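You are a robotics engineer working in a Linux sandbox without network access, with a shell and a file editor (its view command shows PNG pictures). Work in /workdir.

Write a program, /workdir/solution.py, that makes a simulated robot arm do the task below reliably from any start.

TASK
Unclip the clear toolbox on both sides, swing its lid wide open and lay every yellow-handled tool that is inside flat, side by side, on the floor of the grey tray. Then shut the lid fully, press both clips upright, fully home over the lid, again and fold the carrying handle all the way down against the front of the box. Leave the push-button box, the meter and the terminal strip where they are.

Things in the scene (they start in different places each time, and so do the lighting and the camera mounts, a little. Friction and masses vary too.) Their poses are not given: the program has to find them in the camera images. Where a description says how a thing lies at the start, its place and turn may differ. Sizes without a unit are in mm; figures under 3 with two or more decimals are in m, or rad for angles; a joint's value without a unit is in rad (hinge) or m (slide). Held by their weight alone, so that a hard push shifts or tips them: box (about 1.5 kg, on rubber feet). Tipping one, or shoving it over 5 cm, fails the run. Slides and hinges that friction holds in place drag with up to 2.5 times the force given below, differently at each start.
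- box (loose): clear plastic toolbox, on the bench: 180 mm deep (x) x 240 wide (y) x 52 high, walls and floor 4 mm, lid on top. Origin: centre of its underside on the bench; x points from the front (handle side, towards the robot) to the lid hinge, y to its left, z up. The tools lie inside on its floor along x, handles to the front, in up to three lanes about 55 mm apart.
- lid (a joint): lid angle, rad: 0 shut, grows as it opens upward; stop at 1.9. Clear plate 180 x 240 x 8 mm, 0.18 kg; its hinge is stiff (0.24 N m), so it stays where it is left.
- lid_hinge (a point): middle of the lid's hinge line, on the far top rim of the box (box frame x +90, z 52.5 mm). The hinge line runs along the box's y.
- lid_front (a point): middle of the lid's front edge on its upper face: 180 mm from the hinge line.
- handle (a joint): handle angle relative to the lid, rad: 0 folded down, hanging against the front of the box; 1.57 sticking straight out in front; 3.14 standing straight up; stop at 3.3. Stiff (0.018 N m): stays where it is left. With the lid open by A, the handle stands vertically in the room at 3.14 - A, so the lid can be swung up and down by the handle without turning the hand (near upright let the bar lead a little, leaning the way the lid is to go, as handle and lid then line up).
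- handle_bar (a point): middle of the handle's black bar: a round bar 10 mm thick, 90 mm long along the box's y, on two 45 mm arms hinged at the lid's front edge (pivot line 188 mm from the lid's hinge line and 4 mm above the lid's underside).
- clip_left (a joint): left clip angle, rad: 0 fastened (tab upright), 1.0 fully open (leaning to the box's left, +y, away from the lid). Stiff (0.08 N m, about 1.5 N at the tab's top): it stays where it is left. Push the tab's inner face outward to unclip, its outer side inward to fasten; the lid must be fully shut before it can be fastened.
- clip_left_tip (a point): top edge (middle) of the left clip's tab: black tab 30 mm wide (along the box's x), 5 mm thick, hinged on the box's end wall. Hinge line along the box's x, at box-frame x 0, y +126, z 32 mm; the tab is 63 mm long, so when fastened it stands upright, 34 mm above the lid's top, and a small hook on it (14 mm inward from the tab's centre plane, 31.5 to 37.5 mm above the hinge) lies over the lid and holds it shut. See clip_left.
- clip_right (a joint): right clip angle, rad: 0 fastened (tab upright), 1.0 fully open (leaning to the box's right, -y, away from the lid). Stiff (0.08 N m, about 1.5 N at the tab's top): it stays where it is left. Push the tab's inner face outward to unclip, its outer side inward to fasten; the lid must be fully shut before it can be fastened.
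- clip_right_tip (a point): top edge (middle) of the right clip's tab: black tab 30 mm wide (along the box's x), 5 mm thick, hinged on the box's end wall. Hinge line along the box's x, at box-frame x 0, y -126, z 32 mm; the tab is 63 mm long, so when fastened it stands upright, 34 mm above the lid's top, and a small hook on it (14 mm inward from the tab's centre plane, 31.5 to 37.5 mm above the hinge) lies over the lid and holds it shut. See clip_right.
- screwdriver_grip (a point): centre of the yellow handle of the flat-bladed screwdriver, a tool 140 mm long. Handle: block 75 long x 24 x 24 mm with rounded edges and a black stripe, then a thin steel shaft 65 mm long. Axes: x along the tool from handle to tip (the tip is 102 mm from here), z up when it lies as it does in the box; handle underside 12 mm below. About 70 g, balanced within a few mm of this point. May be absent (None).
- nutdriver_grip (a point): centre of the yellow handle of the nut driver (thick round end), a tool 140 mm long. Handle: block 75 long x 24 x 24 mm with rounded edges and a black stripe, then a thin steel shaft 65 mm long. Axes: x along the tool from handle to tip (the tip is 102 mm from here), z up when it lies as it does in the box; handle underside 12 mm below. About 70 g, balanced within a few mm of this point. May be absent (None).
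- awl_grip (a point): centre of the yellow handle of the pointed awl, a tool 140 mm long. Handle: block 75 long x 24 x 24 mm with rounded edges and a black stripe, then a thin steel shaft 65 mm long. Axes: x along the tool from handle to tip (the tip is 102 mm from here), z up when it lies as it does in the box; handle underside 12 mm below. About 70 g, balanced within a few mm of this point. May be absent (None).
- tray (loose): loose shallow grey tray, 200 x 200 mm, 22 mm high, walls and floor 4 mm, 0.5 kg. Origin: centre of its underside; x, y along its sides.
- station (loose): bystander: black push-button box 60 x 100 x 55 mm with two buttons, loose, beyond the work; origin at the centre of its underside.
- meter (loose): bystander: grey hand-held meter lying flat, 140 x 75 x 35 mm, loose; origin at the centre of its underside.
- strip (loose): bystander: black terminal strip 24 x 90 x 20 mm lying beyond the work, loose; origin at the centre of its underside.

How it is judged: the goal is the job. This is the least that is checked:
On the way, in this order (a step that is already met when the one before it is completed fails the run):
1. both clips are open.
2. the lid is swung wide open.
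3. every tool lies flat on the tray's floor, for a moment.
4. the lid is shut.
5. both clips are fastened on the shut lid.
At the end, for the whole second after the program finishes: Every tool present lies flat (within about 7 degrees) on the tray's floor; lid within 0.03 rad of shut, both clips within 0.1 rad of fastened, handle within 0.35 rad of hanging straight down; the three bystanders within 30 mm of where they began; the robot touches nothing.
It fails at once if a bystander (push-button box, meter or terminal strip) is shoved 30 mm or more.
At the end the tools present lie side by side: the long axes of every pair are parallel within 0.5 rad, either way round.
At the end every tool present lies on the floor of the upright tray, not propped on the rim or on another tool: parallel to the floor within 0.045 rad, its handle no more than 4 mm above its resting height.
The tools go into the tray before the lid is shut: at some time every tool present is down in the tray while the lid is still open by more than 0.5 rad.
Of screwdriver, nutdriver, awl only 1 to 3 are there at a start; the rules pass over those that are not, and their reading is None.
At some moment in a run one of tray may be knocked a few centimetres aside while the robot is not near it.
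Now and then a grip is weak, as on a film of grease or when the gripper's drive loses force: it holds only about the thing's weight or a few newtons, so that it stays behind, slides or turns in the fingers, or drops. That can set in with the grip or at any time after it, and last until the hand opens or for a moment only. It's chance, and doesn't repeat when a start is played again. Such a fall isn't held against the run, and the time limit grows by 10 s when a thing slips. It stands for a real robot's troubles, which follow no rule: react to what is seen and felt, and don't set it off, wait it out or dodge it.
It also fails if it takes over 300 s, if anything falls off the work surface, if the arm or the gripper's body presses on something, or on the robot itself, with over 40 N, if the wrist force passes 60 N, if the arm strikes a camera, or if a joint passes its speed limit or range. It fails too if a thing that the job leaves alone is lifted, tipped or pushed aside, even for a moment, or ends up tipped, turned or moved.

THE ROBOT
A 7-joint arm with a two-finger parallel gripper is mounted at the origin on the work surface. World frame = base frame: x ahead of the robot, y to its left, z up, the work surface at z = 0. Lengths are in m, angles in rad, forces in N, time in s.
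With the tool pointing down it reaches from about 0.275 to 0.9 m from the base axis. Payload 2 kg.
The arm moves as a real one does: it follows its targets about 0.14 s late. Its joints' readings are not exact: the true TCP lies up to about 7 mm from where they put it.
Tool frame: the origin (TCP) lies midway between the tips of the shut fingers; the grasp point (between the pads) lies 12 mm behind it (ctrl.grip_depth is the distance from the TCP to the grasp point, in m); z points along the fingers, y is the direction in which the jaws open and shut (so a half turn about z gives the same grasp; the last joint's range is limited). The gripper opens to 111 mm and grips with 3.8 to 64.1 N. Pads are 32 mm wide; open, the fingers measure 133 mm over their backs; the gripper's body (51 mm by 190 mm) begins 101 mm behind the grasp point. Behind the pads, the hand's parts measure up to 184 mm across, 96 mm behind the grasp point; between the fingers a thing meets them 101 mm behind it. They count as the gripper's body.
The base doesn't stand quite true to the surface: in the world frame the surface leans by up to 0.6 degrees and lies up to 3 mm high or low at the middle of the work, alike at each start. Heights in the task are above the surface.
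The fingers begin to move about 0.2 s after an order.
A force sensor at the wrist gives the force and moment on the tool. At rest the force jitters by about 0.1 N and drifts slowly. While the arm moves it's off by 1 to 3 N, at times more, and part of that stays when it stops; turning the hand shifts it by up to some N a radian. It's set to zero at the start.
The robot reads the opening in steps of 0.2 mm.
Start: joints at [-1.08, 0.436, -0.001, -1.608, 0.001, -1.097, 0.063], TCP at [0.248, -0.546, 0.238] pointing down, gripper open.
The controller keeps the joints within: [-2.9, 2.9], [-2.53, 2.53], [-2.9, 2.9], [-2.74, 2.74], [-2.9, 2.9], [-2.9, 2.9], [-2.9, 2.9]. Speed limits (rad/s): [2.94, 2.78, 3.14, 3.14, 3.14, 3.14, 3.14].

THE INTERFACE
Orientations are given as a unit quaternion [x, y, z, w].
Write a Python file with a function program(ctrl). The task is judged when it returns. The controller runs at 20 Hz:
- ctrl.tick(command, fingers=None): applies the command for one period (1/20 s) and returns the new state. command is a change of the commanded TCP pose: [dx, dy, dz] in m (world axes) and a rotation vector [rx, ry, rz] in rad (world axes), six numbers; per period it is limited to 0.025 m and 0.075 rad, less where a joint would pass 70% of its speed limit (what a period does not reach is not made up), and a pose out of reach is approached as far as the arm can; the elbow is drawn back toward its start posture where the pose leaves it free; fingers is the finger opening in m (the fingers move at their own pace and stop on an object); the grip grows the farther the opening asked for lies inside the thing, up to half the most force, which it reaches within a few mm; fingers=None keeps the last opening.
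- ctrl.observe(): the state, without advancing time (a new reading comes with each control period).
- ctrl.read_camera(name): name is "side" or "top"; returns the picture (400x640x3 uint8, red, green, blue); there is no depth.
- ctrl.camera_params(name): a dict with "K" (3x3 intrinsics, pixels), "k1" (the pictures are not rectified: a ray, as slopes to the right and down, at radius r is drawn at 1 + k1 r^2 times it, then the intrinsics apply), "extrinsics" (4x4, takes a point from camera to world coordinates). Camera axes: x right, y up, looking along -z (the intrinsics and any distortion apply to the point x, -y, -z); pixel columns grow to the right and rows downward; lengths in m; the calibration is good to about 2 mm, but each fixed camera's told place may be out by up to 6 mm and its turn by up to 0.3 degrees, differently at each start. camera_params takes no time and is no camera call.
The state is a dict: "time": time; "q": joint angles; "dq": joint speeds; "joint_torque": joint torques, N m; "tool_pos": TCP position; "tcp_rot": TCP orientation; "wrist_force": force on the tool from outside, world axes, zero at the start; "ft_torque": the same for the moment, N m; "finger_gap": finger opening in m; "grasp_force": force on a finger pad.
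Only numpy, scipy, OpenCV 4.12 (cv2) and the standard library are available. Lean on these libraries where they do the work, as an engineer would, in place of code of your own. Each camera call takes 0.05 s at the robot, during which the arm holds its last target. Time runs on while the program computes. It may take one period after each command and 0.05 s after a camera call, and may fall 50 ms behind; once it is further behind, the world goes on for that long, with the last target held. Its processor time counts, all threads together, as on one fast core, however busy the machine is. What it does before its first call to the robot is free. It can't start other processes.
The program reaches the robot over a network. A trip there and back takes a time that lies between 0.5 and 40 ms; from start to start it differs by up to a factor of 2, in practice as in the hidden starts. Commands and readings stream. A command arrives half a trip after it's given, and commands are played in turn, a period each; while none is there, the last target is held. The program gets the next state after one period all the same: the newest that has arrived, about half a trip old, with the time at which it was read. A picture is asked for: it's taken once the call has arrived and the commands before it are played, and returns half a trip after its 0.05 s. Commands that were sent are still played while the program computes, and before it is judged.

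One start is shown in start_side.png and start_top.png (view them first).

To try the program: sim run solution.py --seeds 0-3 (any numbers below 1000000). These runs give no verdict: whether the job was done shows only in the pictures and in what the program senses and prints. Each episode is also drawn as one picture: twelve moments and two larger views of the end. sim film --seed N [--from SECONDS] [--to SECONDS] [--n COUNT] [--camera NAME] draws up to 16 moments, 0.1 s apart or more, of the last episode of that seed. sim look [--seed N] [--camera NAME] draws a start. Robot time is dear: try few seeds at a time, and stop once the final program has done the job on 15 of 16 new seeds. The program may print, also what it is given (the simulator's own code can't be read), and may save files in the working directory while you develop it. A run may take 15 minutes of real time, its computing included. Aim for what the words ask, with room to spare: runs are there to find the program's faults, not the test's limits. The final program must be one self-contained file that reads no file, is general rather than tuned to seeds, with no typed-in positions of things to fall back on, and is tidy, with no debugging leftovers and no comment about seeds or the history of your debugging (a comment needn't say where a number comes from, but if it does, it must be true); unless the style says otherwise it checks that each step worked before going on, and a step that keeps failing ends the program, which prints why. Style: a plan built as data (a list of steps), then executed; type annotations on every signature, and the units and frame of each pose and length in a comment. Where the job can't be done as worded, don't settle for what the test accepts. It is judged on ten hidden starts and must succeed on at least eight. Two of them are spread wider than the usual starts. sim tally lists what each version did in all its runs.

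View /workdir/start_side.png

View /workdir/start_top.png

```bash
cd /workdir; ls -la; sim --help; nproc; python3 -V
```

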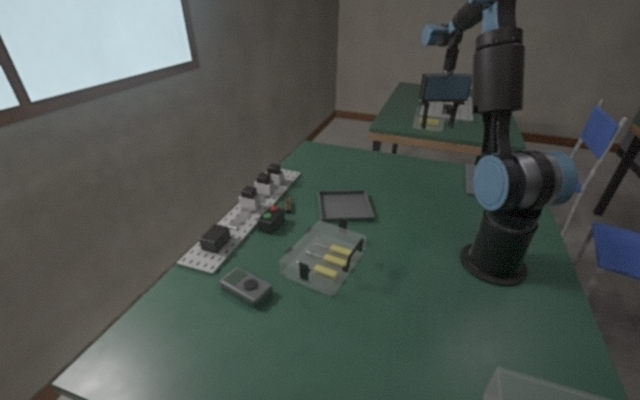

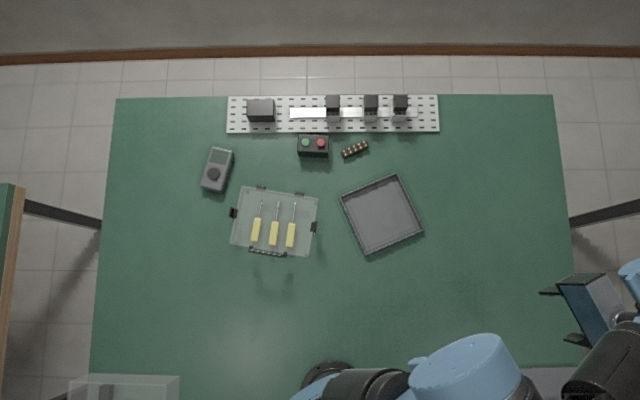

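```text
total 616
drwxr-xr-x  3 agent agent   4096 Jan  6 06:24 .
drwxr-xr-x 23 root  root    4096 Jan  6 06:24 ..
drwxr-xr-x  2 agent agent   4096 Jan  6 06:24 pics
-rw-r--r--  1 agent agent 314341 Jan  1  1970 start_side.png
-rw-r--r--  1 agent agent 302578 Jan  1  1970 start_top.png
usage: sim [-h] {run,look,film,tally} ...

positional arguments:
  {run,look,film,tally}

options:
  -h, --help            show this help message and exit
4
Python 3.13.15
```

```bash
cd /workdir; for c in run look film tally; do sim $c --help; done; ls pics; python3 -c "
import cv2
a=cv2.imread('start_top.png')[120:300,180:440];b=cv2.imread('start_side.png')[160:330,180:440]
import numpy as np
cv2.imwrite('z.png',np.vstack([cv2.resize(x,None,fx=4,fy=4,interpolation=cv2.INTER_CUBIC) for x in (a,b)]))"; pip list 2>/dev/null
```

View /workdir/z.png

```text
usage: sim run [-h] [--seeds SEEDS] [--film] program

positional arguments:
  program

options:
  -h, --help     show this help message and exit
  --seeds SEEDS
  --film
usage: sim look [-h] [--seed SEED] [--camera CAMERA]

options:
  -h, --help       show this help message and exit
  --seed SEED
  --camera CAMERA
usage: sim film [-h] [--seed SEED] [--from START] [--to STOP] [--n N]
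                [--camera CAMERA]

options:
  -h, --help       show this help message and exit
  --seed SEED
  --from START
  --to STOP
  --n N
  --camera CAMERA
usage: sim tally [-h] [program]

positional arguments:
  program

options:
  -h, --help  show this help message and exit
```

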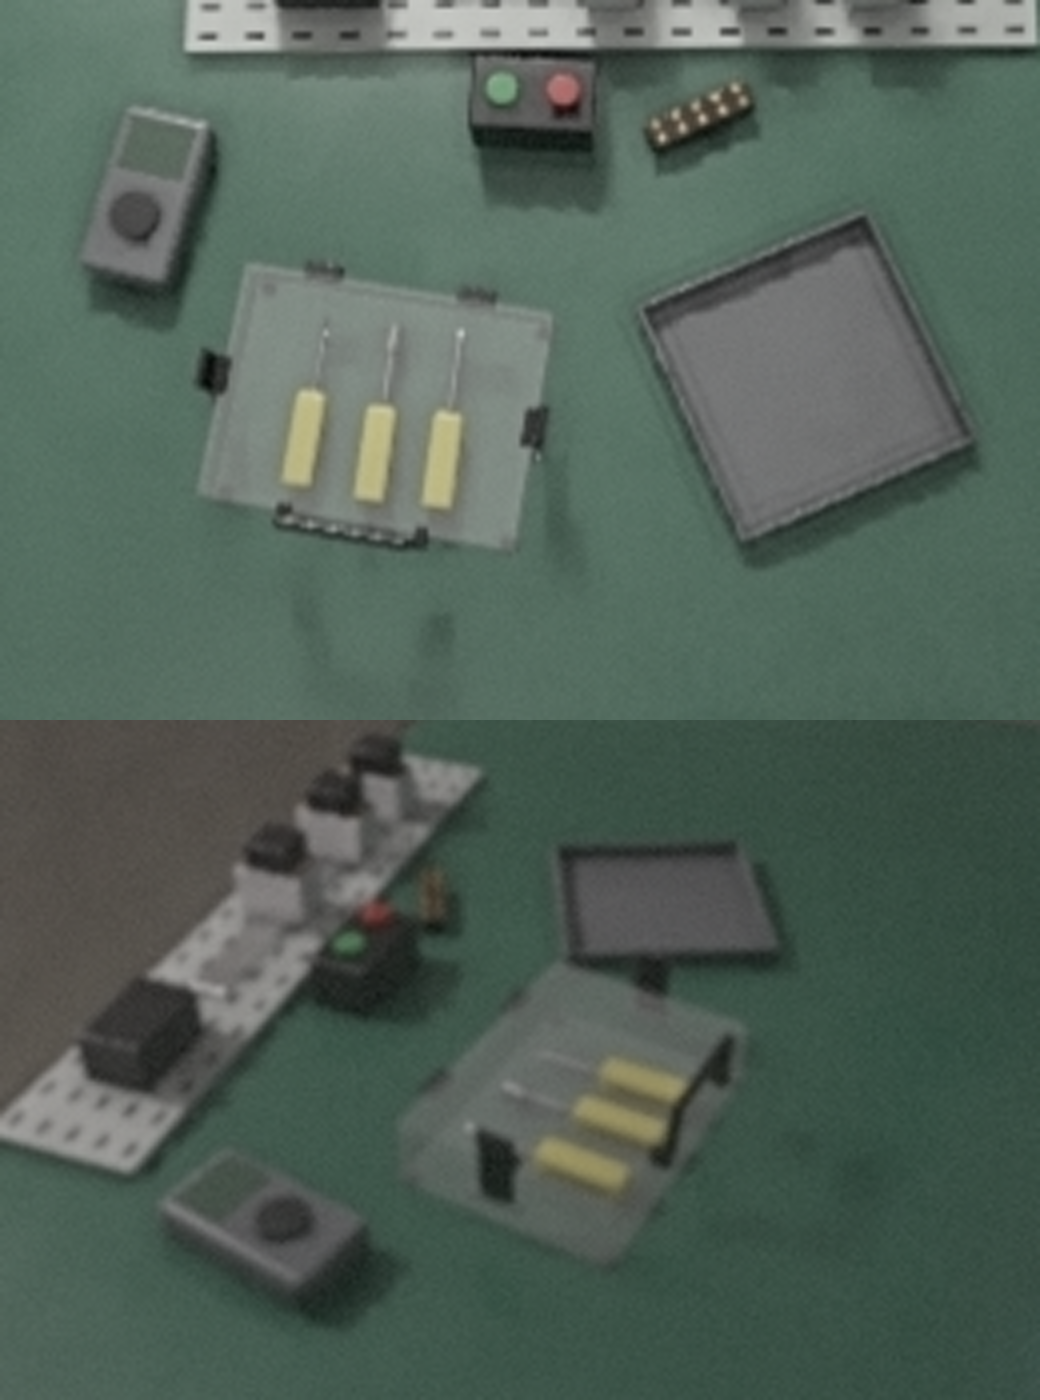

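```bash
cd /workdir; time sim look --seed 1; sim look --seed 1 --camera top; ls -la . pics
```

```text
picture: /workdir/pics/look_1.png
picture: /workdir/pics/look_2.png
.:
total 1708
drwxr-xr-x  3 agent agent    4096 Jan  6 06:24 .
drwxr-xr-x 23 root  root     4096 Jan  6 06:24 ..
drwxr-xr-x  2 agent agent    4096 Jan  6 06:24 pics
-rw-r--r--  1 agent agent  314341 Jan  1  1970 start_side.png
-rw-r--r--  1 agent agent  302578 Jan  1  1970 start_top.png
-rw-r--r--  1 agent agent 1115362 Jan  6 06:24 z.png

pics:
total 592
drwxr-xr-x 2 agent agent   4096 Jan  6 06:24 .
drwxr-xr-x 3 agent agent   4096 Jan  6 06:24 ..
-rw-r--r-- 1 agent agent 291148 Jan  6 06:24 look_1.png
-rw-r--r-- 1 agent agent 301319 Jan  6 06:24 look_2.png

real	0m1.581s
user	0m0.025s
sys	0m0.000s
```

```bash
cd /workdir; mkdir -p data; cat > grab.py <<'E'
import numpy as np, pickle, time, os
def program(ctrl):
    d={'s':ctrl.observe()}
    for c in ('top','side'):
        d[c]=[ctrl.read_camera(c) for _ in range(4)]
        d[c+'_p']=ctrl.camera_params(c)
    n=len(os.listdir('/workdir/data'))
    k='%.6f'%np.array(d['top_p']['extrinsics'])[0,3]
    pickle.dump(d,open('/workdir/data/s_%s.pkl'%k,'wb'))
    print(k)
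    if n==0: print(d['s'],d['top_p'],d['side_p'],[a for a in dir(ctrl) if a[0]!='_'],ctrl.grip_depth)
E
time sim run grab.py --seeds 0-1; ls data pics
```

```text
seed 0: ran (1.75 s)
  peaks (forces smoothed over 0.04 s; joint_speed as a share of its limit): {'wrist_N': 0.02, 'joint_speed': 0.0}
  printed:
    0.345963
seed 1: ran (1.77 s)
  peaks (forces smoothed over 0.04 s; joint_speed as a share of its limit): {'wrist_N': 0.02, 'joint_speed': 0.0}
  printed:
    0.328611
    {'time': 0.0, 'q': array([-1.07960610e+00,  4.36310063e-01, -1.13280718e-03, -1.60901815e+00,
            7.17315535e-04, -1.09709888e+00,  6.29895238e-02]), 'dq': array([-3.31197129e-03, -6.58543999e-05,  3.92601271e-03,  3.14590542e-03,
            2.20643595e-03,  2.95912779e-03,  1.52795832e-03]), 'joint_torque': array([ 3.94726193e-01, -4.49984232e+01, -1.87725238e+00,  1.38480182e+01,
           -6.60481747e-01, -1.79749802e-02,  3.58994296e-03]), 'tool_pos': array([ 0.24826705, -0.54574735,  0.23815022]), 'tcp_rot': array([ 8.40833485e-01, -5.41293700e-01, -3.25380821e-04, -2.72803610e-04]), 'wrist_force': array([0., 0., 0.]), 'ft_torque': array([ 0.00455562, -0.01042304,  0.00308376]), 'grasp_force': 0.0, 'finger_gap': 0.111222} {'K': array([[391.9899536 ,   0.        , 316.46126553],
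           [  0.        , 391.9899536 , 203.18633337],
           [  0.        ,   0.        ,   1.        ]]), 'k1': -0.051563055590354755, 'extrinsics': array([[-0.04143181,  0.97970744, -0.19610387,  0.32861095],
           [-0.9991387 , -0.04107656,  0.00588012,  0.04997263],
           [-0.00229447,  0.19617859,  0.9805655 ,  1.23056179],
           [ 0.        ,  0.        ,  0.        ,  1.        ]])} {'K': array([[337.37261918,   0.        , 325.21355275],
           [  0.        , 337.37261918, 206.80806592],
           [  0.        ,   0.        ,   1.        ]]), 'k1': 0.010934626642968272, 'extrinsics': array([[-0.95168078,  0.15923412, -0.26257986,  0.25492759],
           [-0.30694149, -0.51974022,  0.79728102,  0.96248806],
           [-0.00951897,  0.83935368,  0.54350234,  0.71374016],
           [ 0.        ,  0.        ,  0.        ,  1.        ]])} ['IKError', 'camera_params', 'grip_depth', 'observe', 'read_camera', 'tick'] 0.0115
2 run
data:
s_0.328611.pkl
s_0.345963.pkl

pics:
look_1.png
look_2.png

real	0m2.737s
user	0m0.016s
sys	0m0.008s
```

```bash
cd /workdir; sim run grab.py --seeds 2-23 | grep -A2 printed | grep -E '^ +0\.' | tr -d ' ' > keys.txt; (echo 0.345963; echo 0.328611; cat keys.txt) | awk '{print "mv data/s_"$1".pkl data/seed"NR-1".pkl"}' | sh; ls data; python3 -c "
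import cv2,pickle,numpy as np
for part in range(2):
  ims=[]
  for i in range(12*part,12*part+12):
    d=pickle.load(open(f'data/seed{i}.pkl','rb'))
    im=np.mean(d['top'],0).astype(np.uint8)[80:330,150:490,::-1]
    im=cv2.resize(im,None,fx=1.6,fy=1.6,interpolation=cv2.INTER_CUBIC)
    cv2.putText(im,str(i),(5,20),0,.7,(0,0,255),2)
    ims.append(im)
  cv2.imwrite(f'z{part}.png',np.vstack([np.hstack(ims[j*3:j*3+3]) for j in range(4)]))"
```

View /workdir/z0.png

View /workdir/z1.png

```text
seed0.pkl
seed1.pkl
seed10.pkl
seed11.pkl
seed12.pkl
seed13.pkl
seed14.pkl
seed15.pkl
seed16.pkl
seed17.pkl
seed18.pkl
seed19.pkl
seed2.pkl
seed20.pkl
seed21.pkl
seed22.pkl
seed23.pkl
seed3.pkl
seed4.pkl
seed5.pkl
seed6.pkl
seed7.pkl
seed8.pkl
seed9.pkl
```

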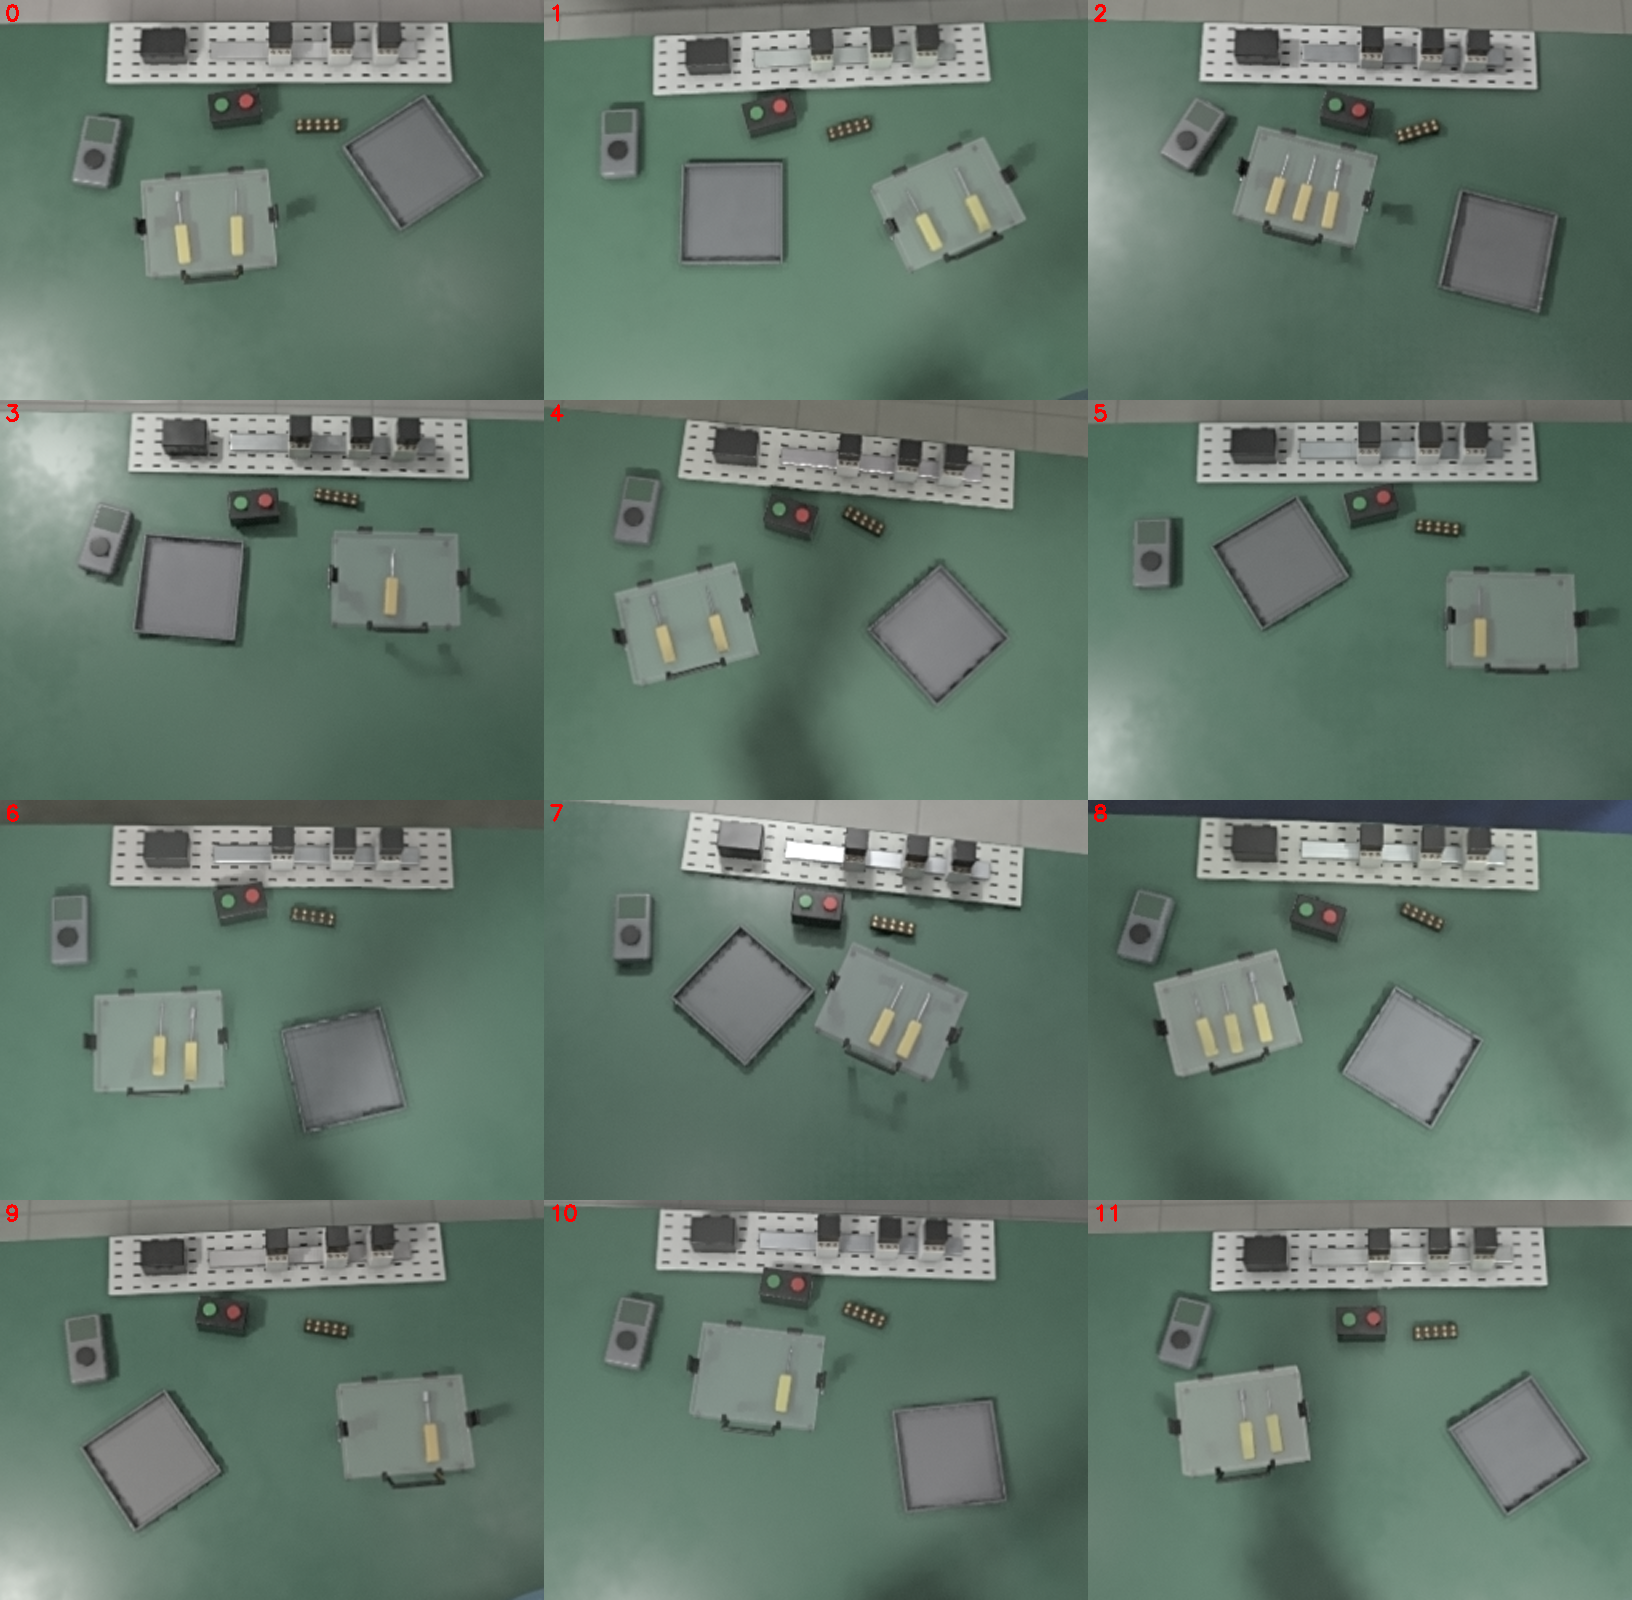

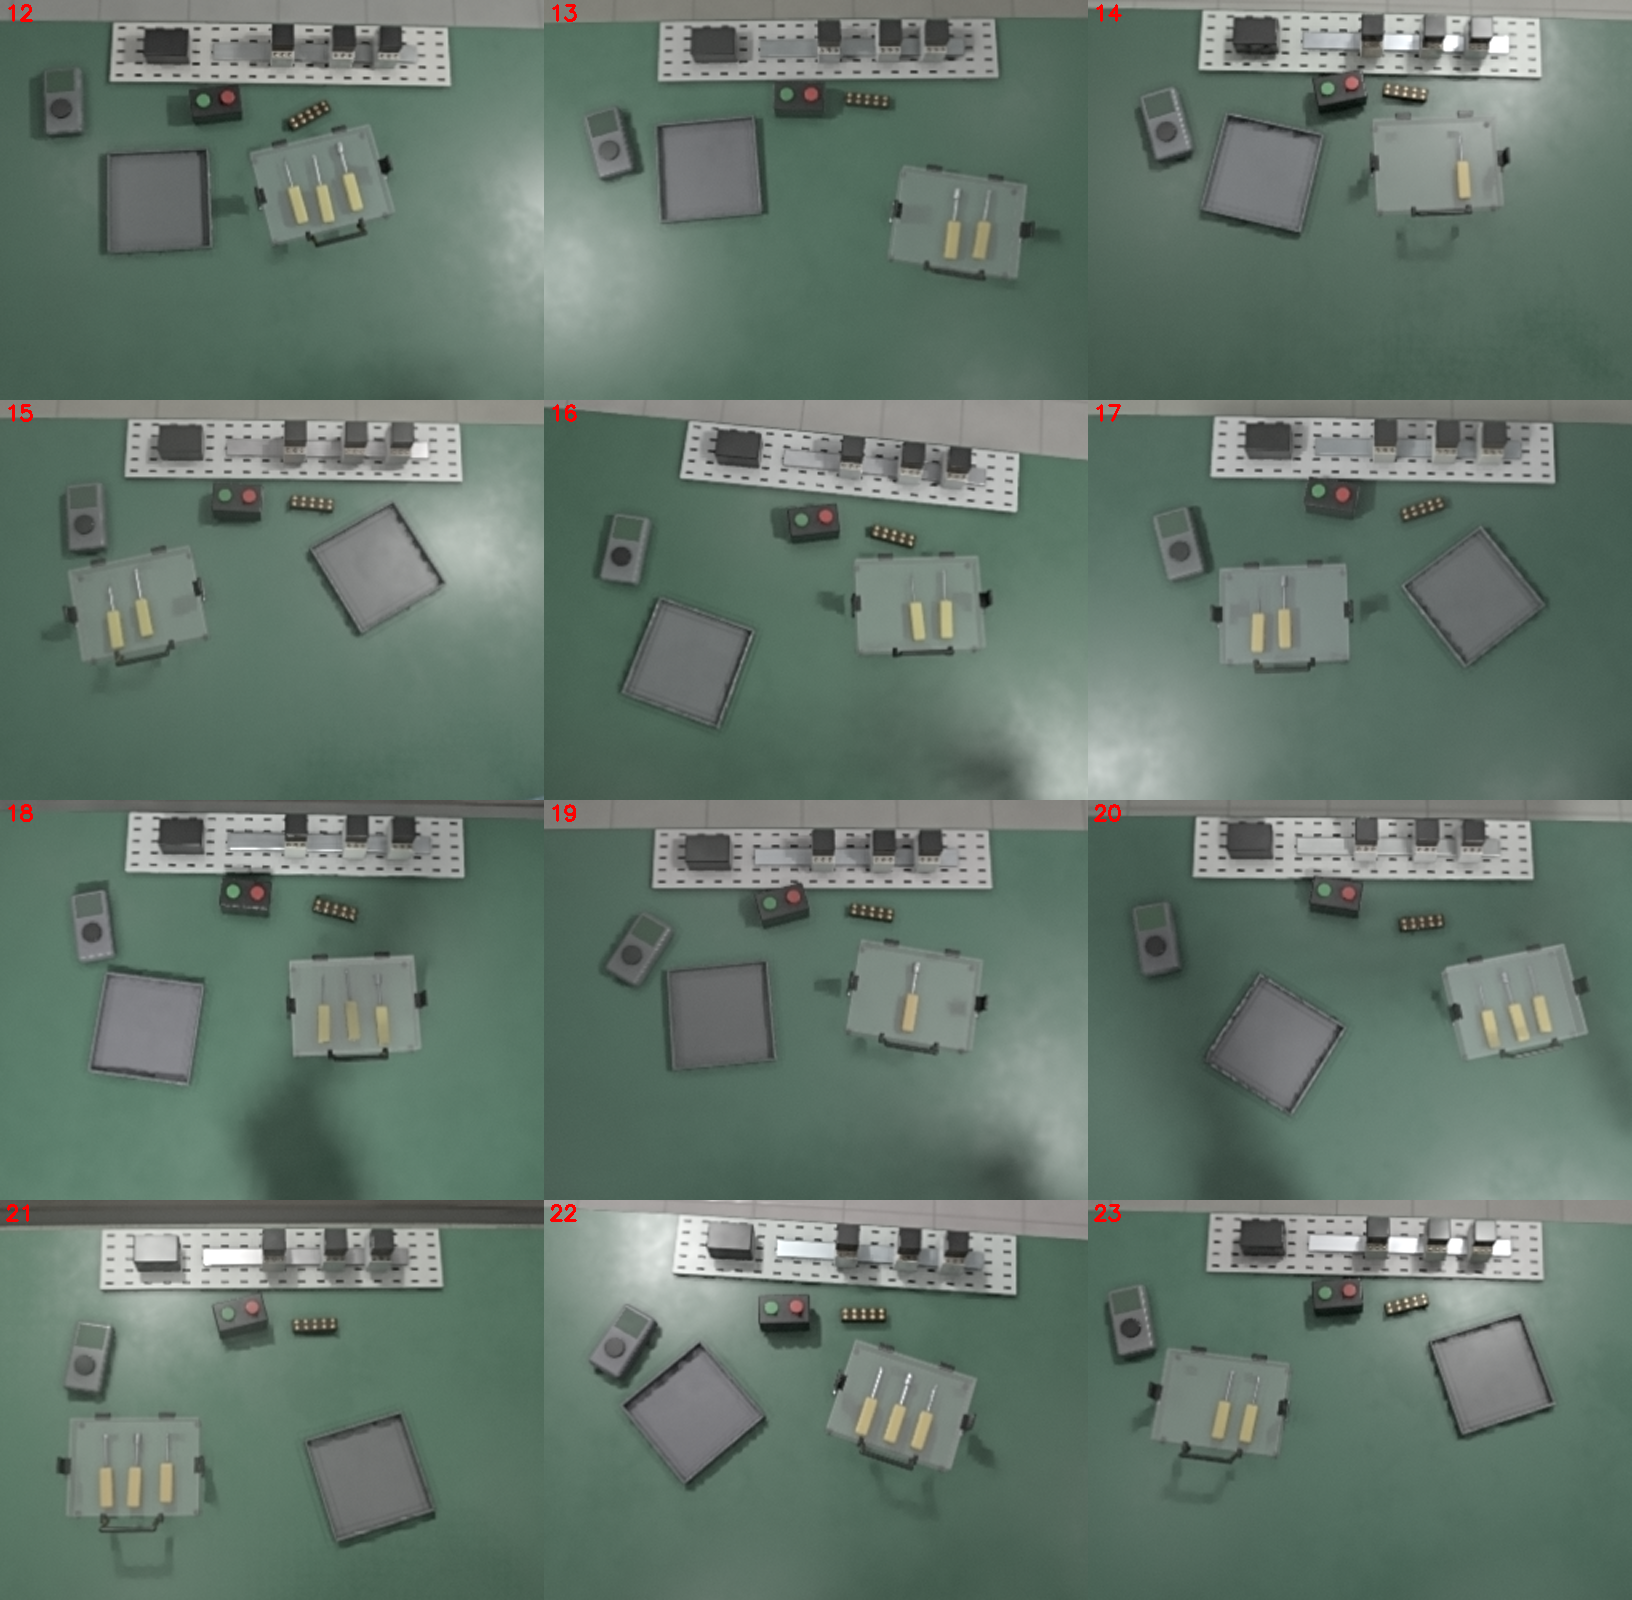

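```bash
cd /workdir; python3 -c "
import cv2,pickle,numpy as np
for part in range(1):
  ims=[]
  for i in [0,1,3,4,5,7,9,12,15,21,22,23]:
    d=pickle.load(open(f'data/seed{i}.pkl','rb'))
    im=np.clip(np.mean(d['side'],0)*1.4,0,255).astype(np.uint8)[150:330,220:460,::-1]
    im=cv2.resize(im,None,fx=2.4,fy=2.4,interpolation=cv2.INTER_CUBIC)
    cv2.putText(im,str(i),(5,20),0,.7,(0,0,255),2)
    ims.append(im)
  cv2.imwrite(f'z{part}.png',np.vstack([np.hstack(ims[j*3:j*3+3]) for j in range(4)]))
for i in range(24):
    d=pickle.load(open(f'data/seed{i}.pkl','rb'))
    print(i,[ (np.round(d[c+'_p']['extrinsics'][:3,3],3), round(d[c+'_p']['K'][0,0]),round(d[c+'_p']['k1'],3), np.std(np.array(d[c][0],float)-d[c][1]).round(1)) for c in ('top','side')],d['s']['tool_pos'].round(4))
"
```

View /workdir/z0.png

```text
0 [(array([0.346, 0.039, 1.209]), 392, -0.052, np.float64(2.2)), (array([0.255, 0.948, 0.699]), 337, 0.011, np.float64(2.0))] [ 0.2483 -0.5457  0.2382]
1 [(array([0.329, 0.05 , 1.231]), 392, -0.052, np.float64(2.3)), (array([0.255, 0.962, 0.714]), 337, 0.011, np.float64(1.9))] [ 0.2483 -0.5457  0.2382]
2 [(array([0.34 , 0.067, 1.236]), 392, -0.052, np.float64(2.3)), (array([0.251, 0.967, 0.735]), 337, 0.011, np.float64(1.9))] [ 0.2483 -0.5458  0.2382]
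3 [(array([0.353, 0.05 , 1.237]), 392, -0.052, np.float64(2.3)), (array([0.235, 0.972, 0.7  ]), 337, 0.011, np.float64(2.1))] [ 0.2483 -0.5457  0.2382]
4 [(array([0.33 , 0.037, 1.234]), 392, -0.052, np.float64(2.2)), (array([0.271, 0.935, 0.728]), 337, 0.011, np.float64(2.1))] [ 0.2483 -0.5458  0.2382]
5 [(array([0.338, 0.062, 1.221]), 392, -0.052, np.float64(2.5)), (array([0.238, 0.959, 0.719]), 337, 0.011, np.float64(2.0))] [ 0.2483 -0.5457  0.2382]
6 [(array([0.366, 0.036, 1.224]), 392, -0.052, np.float64(2.2)), (array([0.256, 0.949, 0.713]), 337, 0.011, np.float64(3.2))] [ 0.2482 -0.5458  0.2382]
7 [(array([0.325, 0.04 , 1.215]), 392, -0.052, np.float64(2.2)), (array([0.237, 0.944, 0.72 ]), 337, 0.011, np.float64(2.0))] [ 0.2482 -0.5457  0.2381]
8 [(array([0.361, 0.058, 1.226]), 392, -0.052, np.float64(2.4)), (array([0.27 , 0.95 , 0.738]), 337, 0.011, np.float64(2.0))] [ 0.2483 -0.5458  0.2382]
9 [(array([0.339, 0.049, 1.235]), 392, -0.052, np.float64(2.4)), (array([0.269, 0.965, 0.722]), 337, 0.011, np.float64(2.0))] [ 0.2483 -0.5458  0.2382]
10 [(array([0.365, 0.04 , 1.241]), 392, -0.052, np.float64(2.3)), (array([0.273, 0.967, 0.738]), 337, 0.011, np.float64(2.9))] [ 0.2483 -0.5458  0.2381]
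11 [(array([0.336, 0.042, 1.241]), 392, -0.052, np.float64(2.3)), (array([0.262, 0.946, 0.742]), 337, 0.011, np.float64(2.0))] [ 0.2483 -0.5457  0.2381]
12 [(array([0.348, 0.057, 1.224]), 392, -0.052, np.float64(2.4)), (array([0.238, 0.967, 0.732]), 337, 0.011, np.float64(2.3))] [ 0.2483 -0.5457  0.2382]
13 [(array([0.363, 0.047, 1.237]), 392, -0.052, np.float64(2.5)), (array([0.242, 0.955, 0.73 ]), 337, 0.011, np.float64(2.1))] [ 0.2483 -0.5458  0.2382]
14 [(array([0.36 , 0.05 , 1.228]), 392, -0.052, np.float64(2.3)), (array([0.247, 0.945, 0.718]), 337, 0.011, np.float64(3.0))] [ 0.2482 -0.5458  0.2382]
15 [(array([0.336, 0.054, 1.236]), 392, -0.052, np.float64(2.3)), (array([0.25 , 0.96 , 0.729]), 337, 0.011, np.float64(2.3))] [ 0.2482 -0.5458  0.2382]
16 [(array([0.34 , 0.027, 1.233]), 392, -0.052, np.float64(2.3)), (array([0.273, 0.937, 0.705]), 337, 0.011, np.float64(2.4))] [ 0.2483 -0.5457  0.2381]
17 [(array([0.367, 0.062, 1.22 ]), 392, -0.052, np.float64(2.3)), (array([0.251, 0.94 , 0.703]), 337, 0.011, np.float64(2.0))] [ 0.2483 -0.5458  0.2382]
18 [(array([0.349, 0.033, 1.234]), 392, -0.052, np.float64(2.3)), (array([0.244, 0.958, 0.733]), 337, 0.011, np.float64(2.1))] [ 0.2483 -0.5457  0.2382]
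19 [(array([0.362, 0.042, 1.229]), 392, -0.052, np.float64(2.3)), (array([0.253, 0.948, 0.724]), 337, 0.011, np.float64(2.6))] [ 0.2482 -0.5458  0.2382]
20 [(array([0.361, 0.067, 1.236]), 392, -0.052, np.float64(2.2)), (array([0.244, 0.938, 0.71 ]), 337, 0.011, np.float64(2.0))] [ 0.2483 -0.5457  0.2382]
21 [(array([0.36 , 0.066, 1.22 ]), 392, -0.052, np.float64(2.4)), (array([0.248, 0.962, 0.717]), 337, 0.011, np.float64(3.2))] [ 0.2483 -0.5457  0.2382]
22 [(array([0.333, 0.038, 1.208]), 392, -0.052, np.float64(2.2)), (array([0.252, 0.949, 0.721]), 337, 0.011, np.float64(2.1))] [ 0.2483 -0.5457  0.2381]
23 [(array([0.351, 0.053, 1.243]), 392, -0.052, np.float64(2.4)), (array([0.24 , 0.944, 0.729]), 337, 0.011, np.float64(2.2))] [ 0.2483 -0.5457  0.2382]
```

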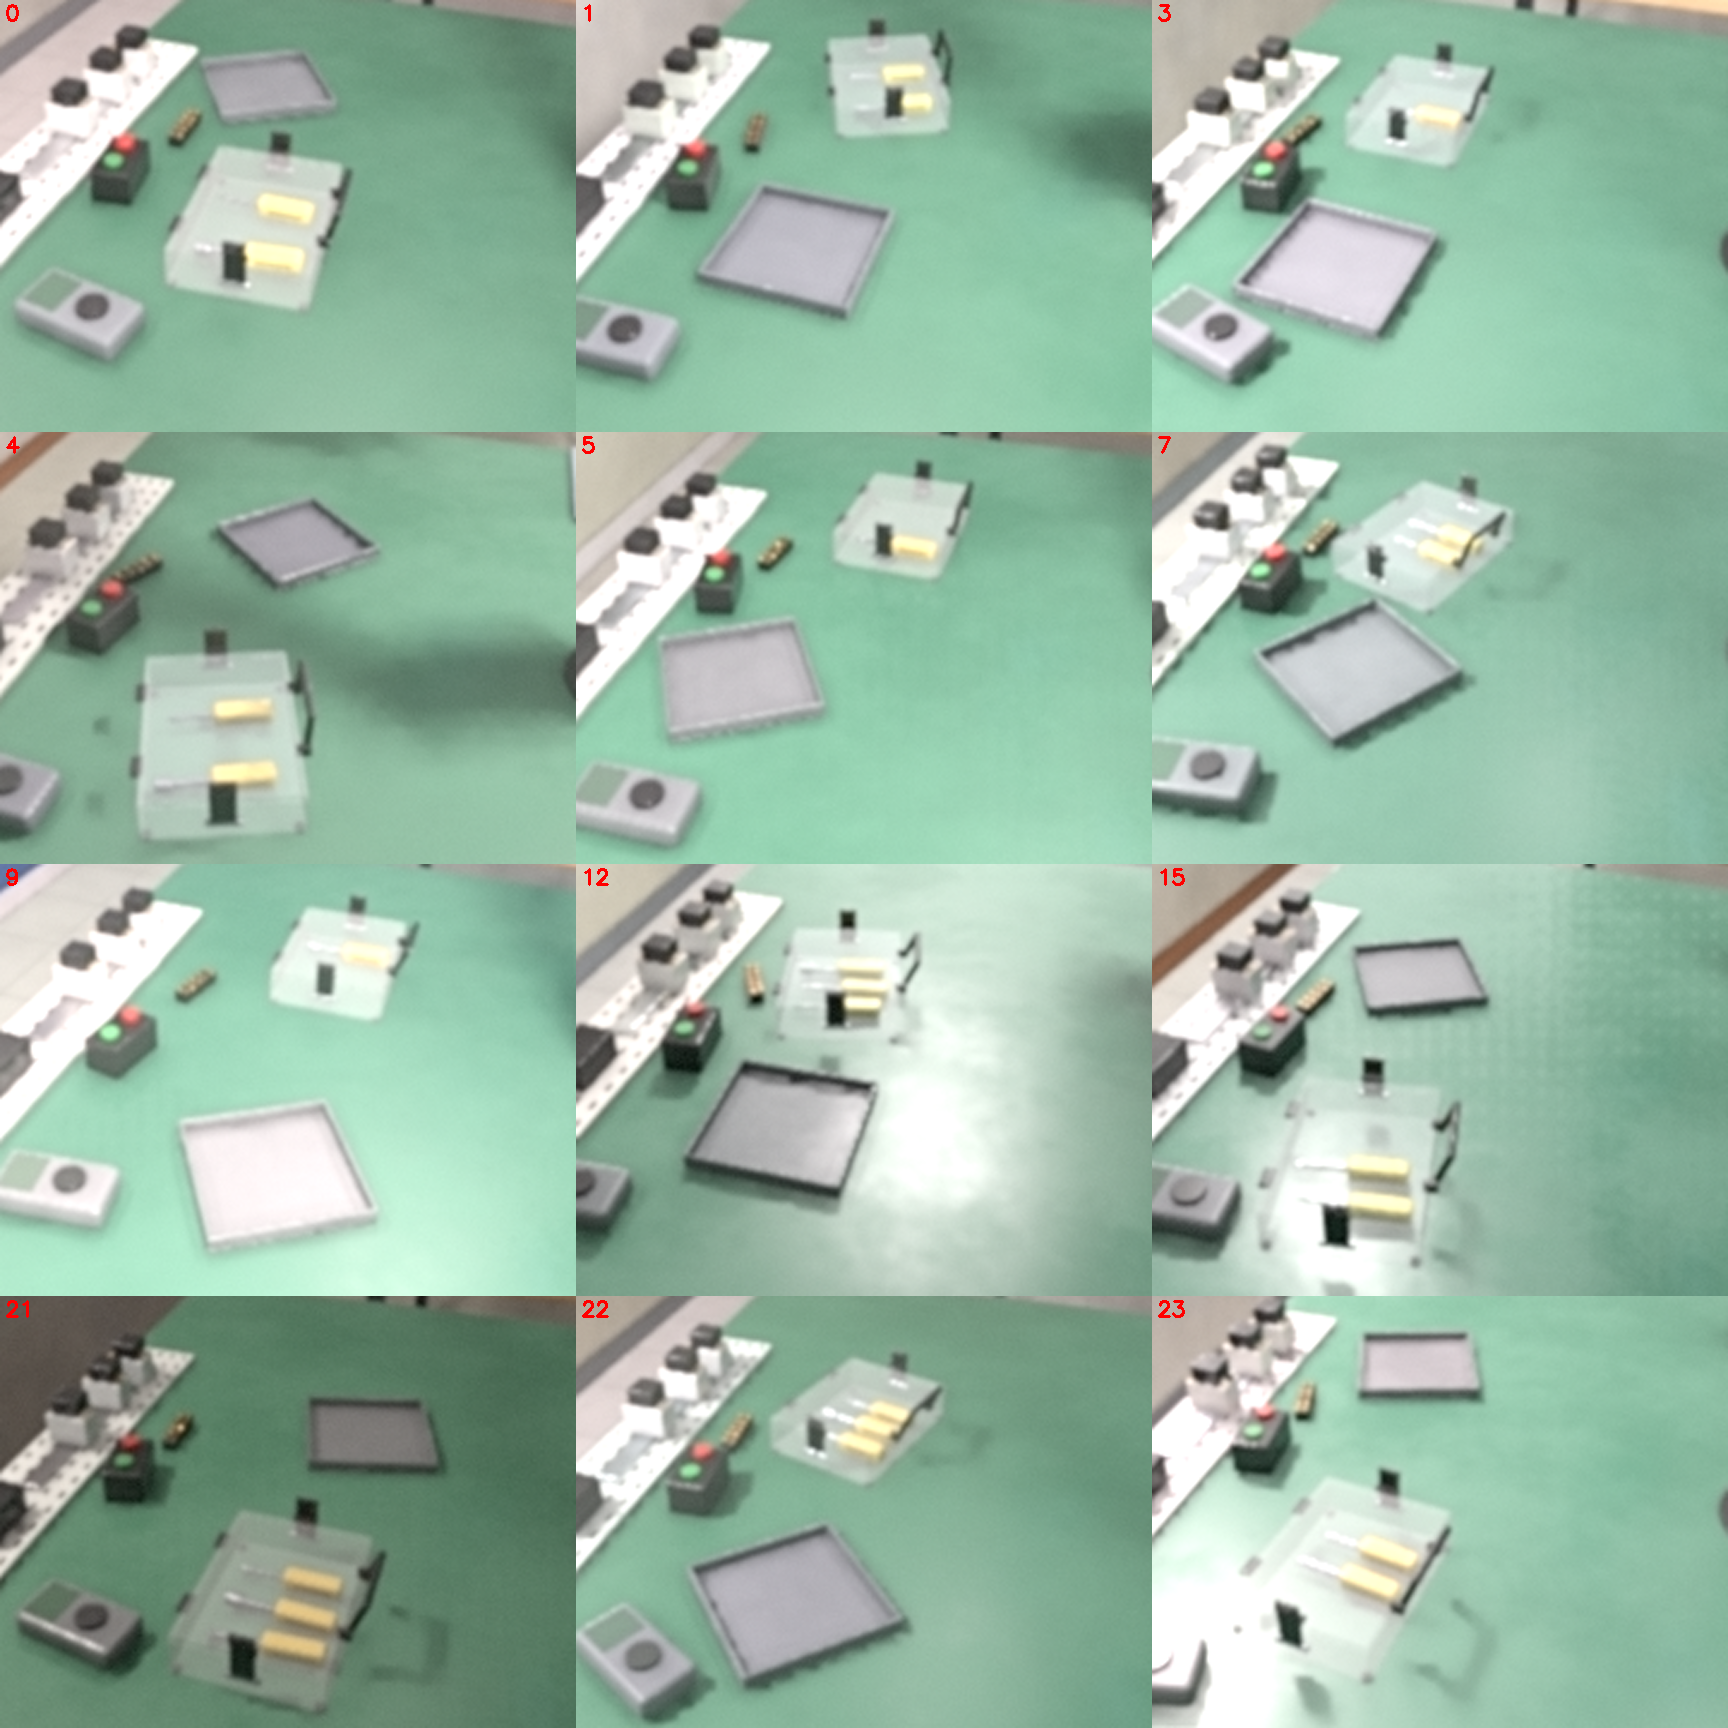

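```bash
cd /workdir; python3 -c "
import cv2,pickle,numpy as np
def crop(i,c,x,y,w,h,f):
    d=pickle.load(open(f'data/seed{i}.pkl','rb'))
    im=np.clip(np.mean(d[c],0)*1.3,0,255).astype(np.uint8)[y:y+h,x:x+w,::-1]
    return cv2.resize(im,None,fx=f,fy=f,interpolation=cv2.INTER_LANCZOS4)
a=np.hstack([crop(21,'top',175,200,110,100,8),crop(21,'side',280,220,110,100,8)])
b=np.hstack([crop(12,'top',298,145,110,100,8),crop(4,'side',260,225,110,100,8)])
cv2.imwrite('z0.png',np.vstack([a,b]))
cv2.imwrite('z1.png',np.hstack([crop(0,'top',490,230,150,150,5),crop(0,'side',380,10,150,150,5)]))
"
```

View /workdir/z0.png

View /workdir/z1.png

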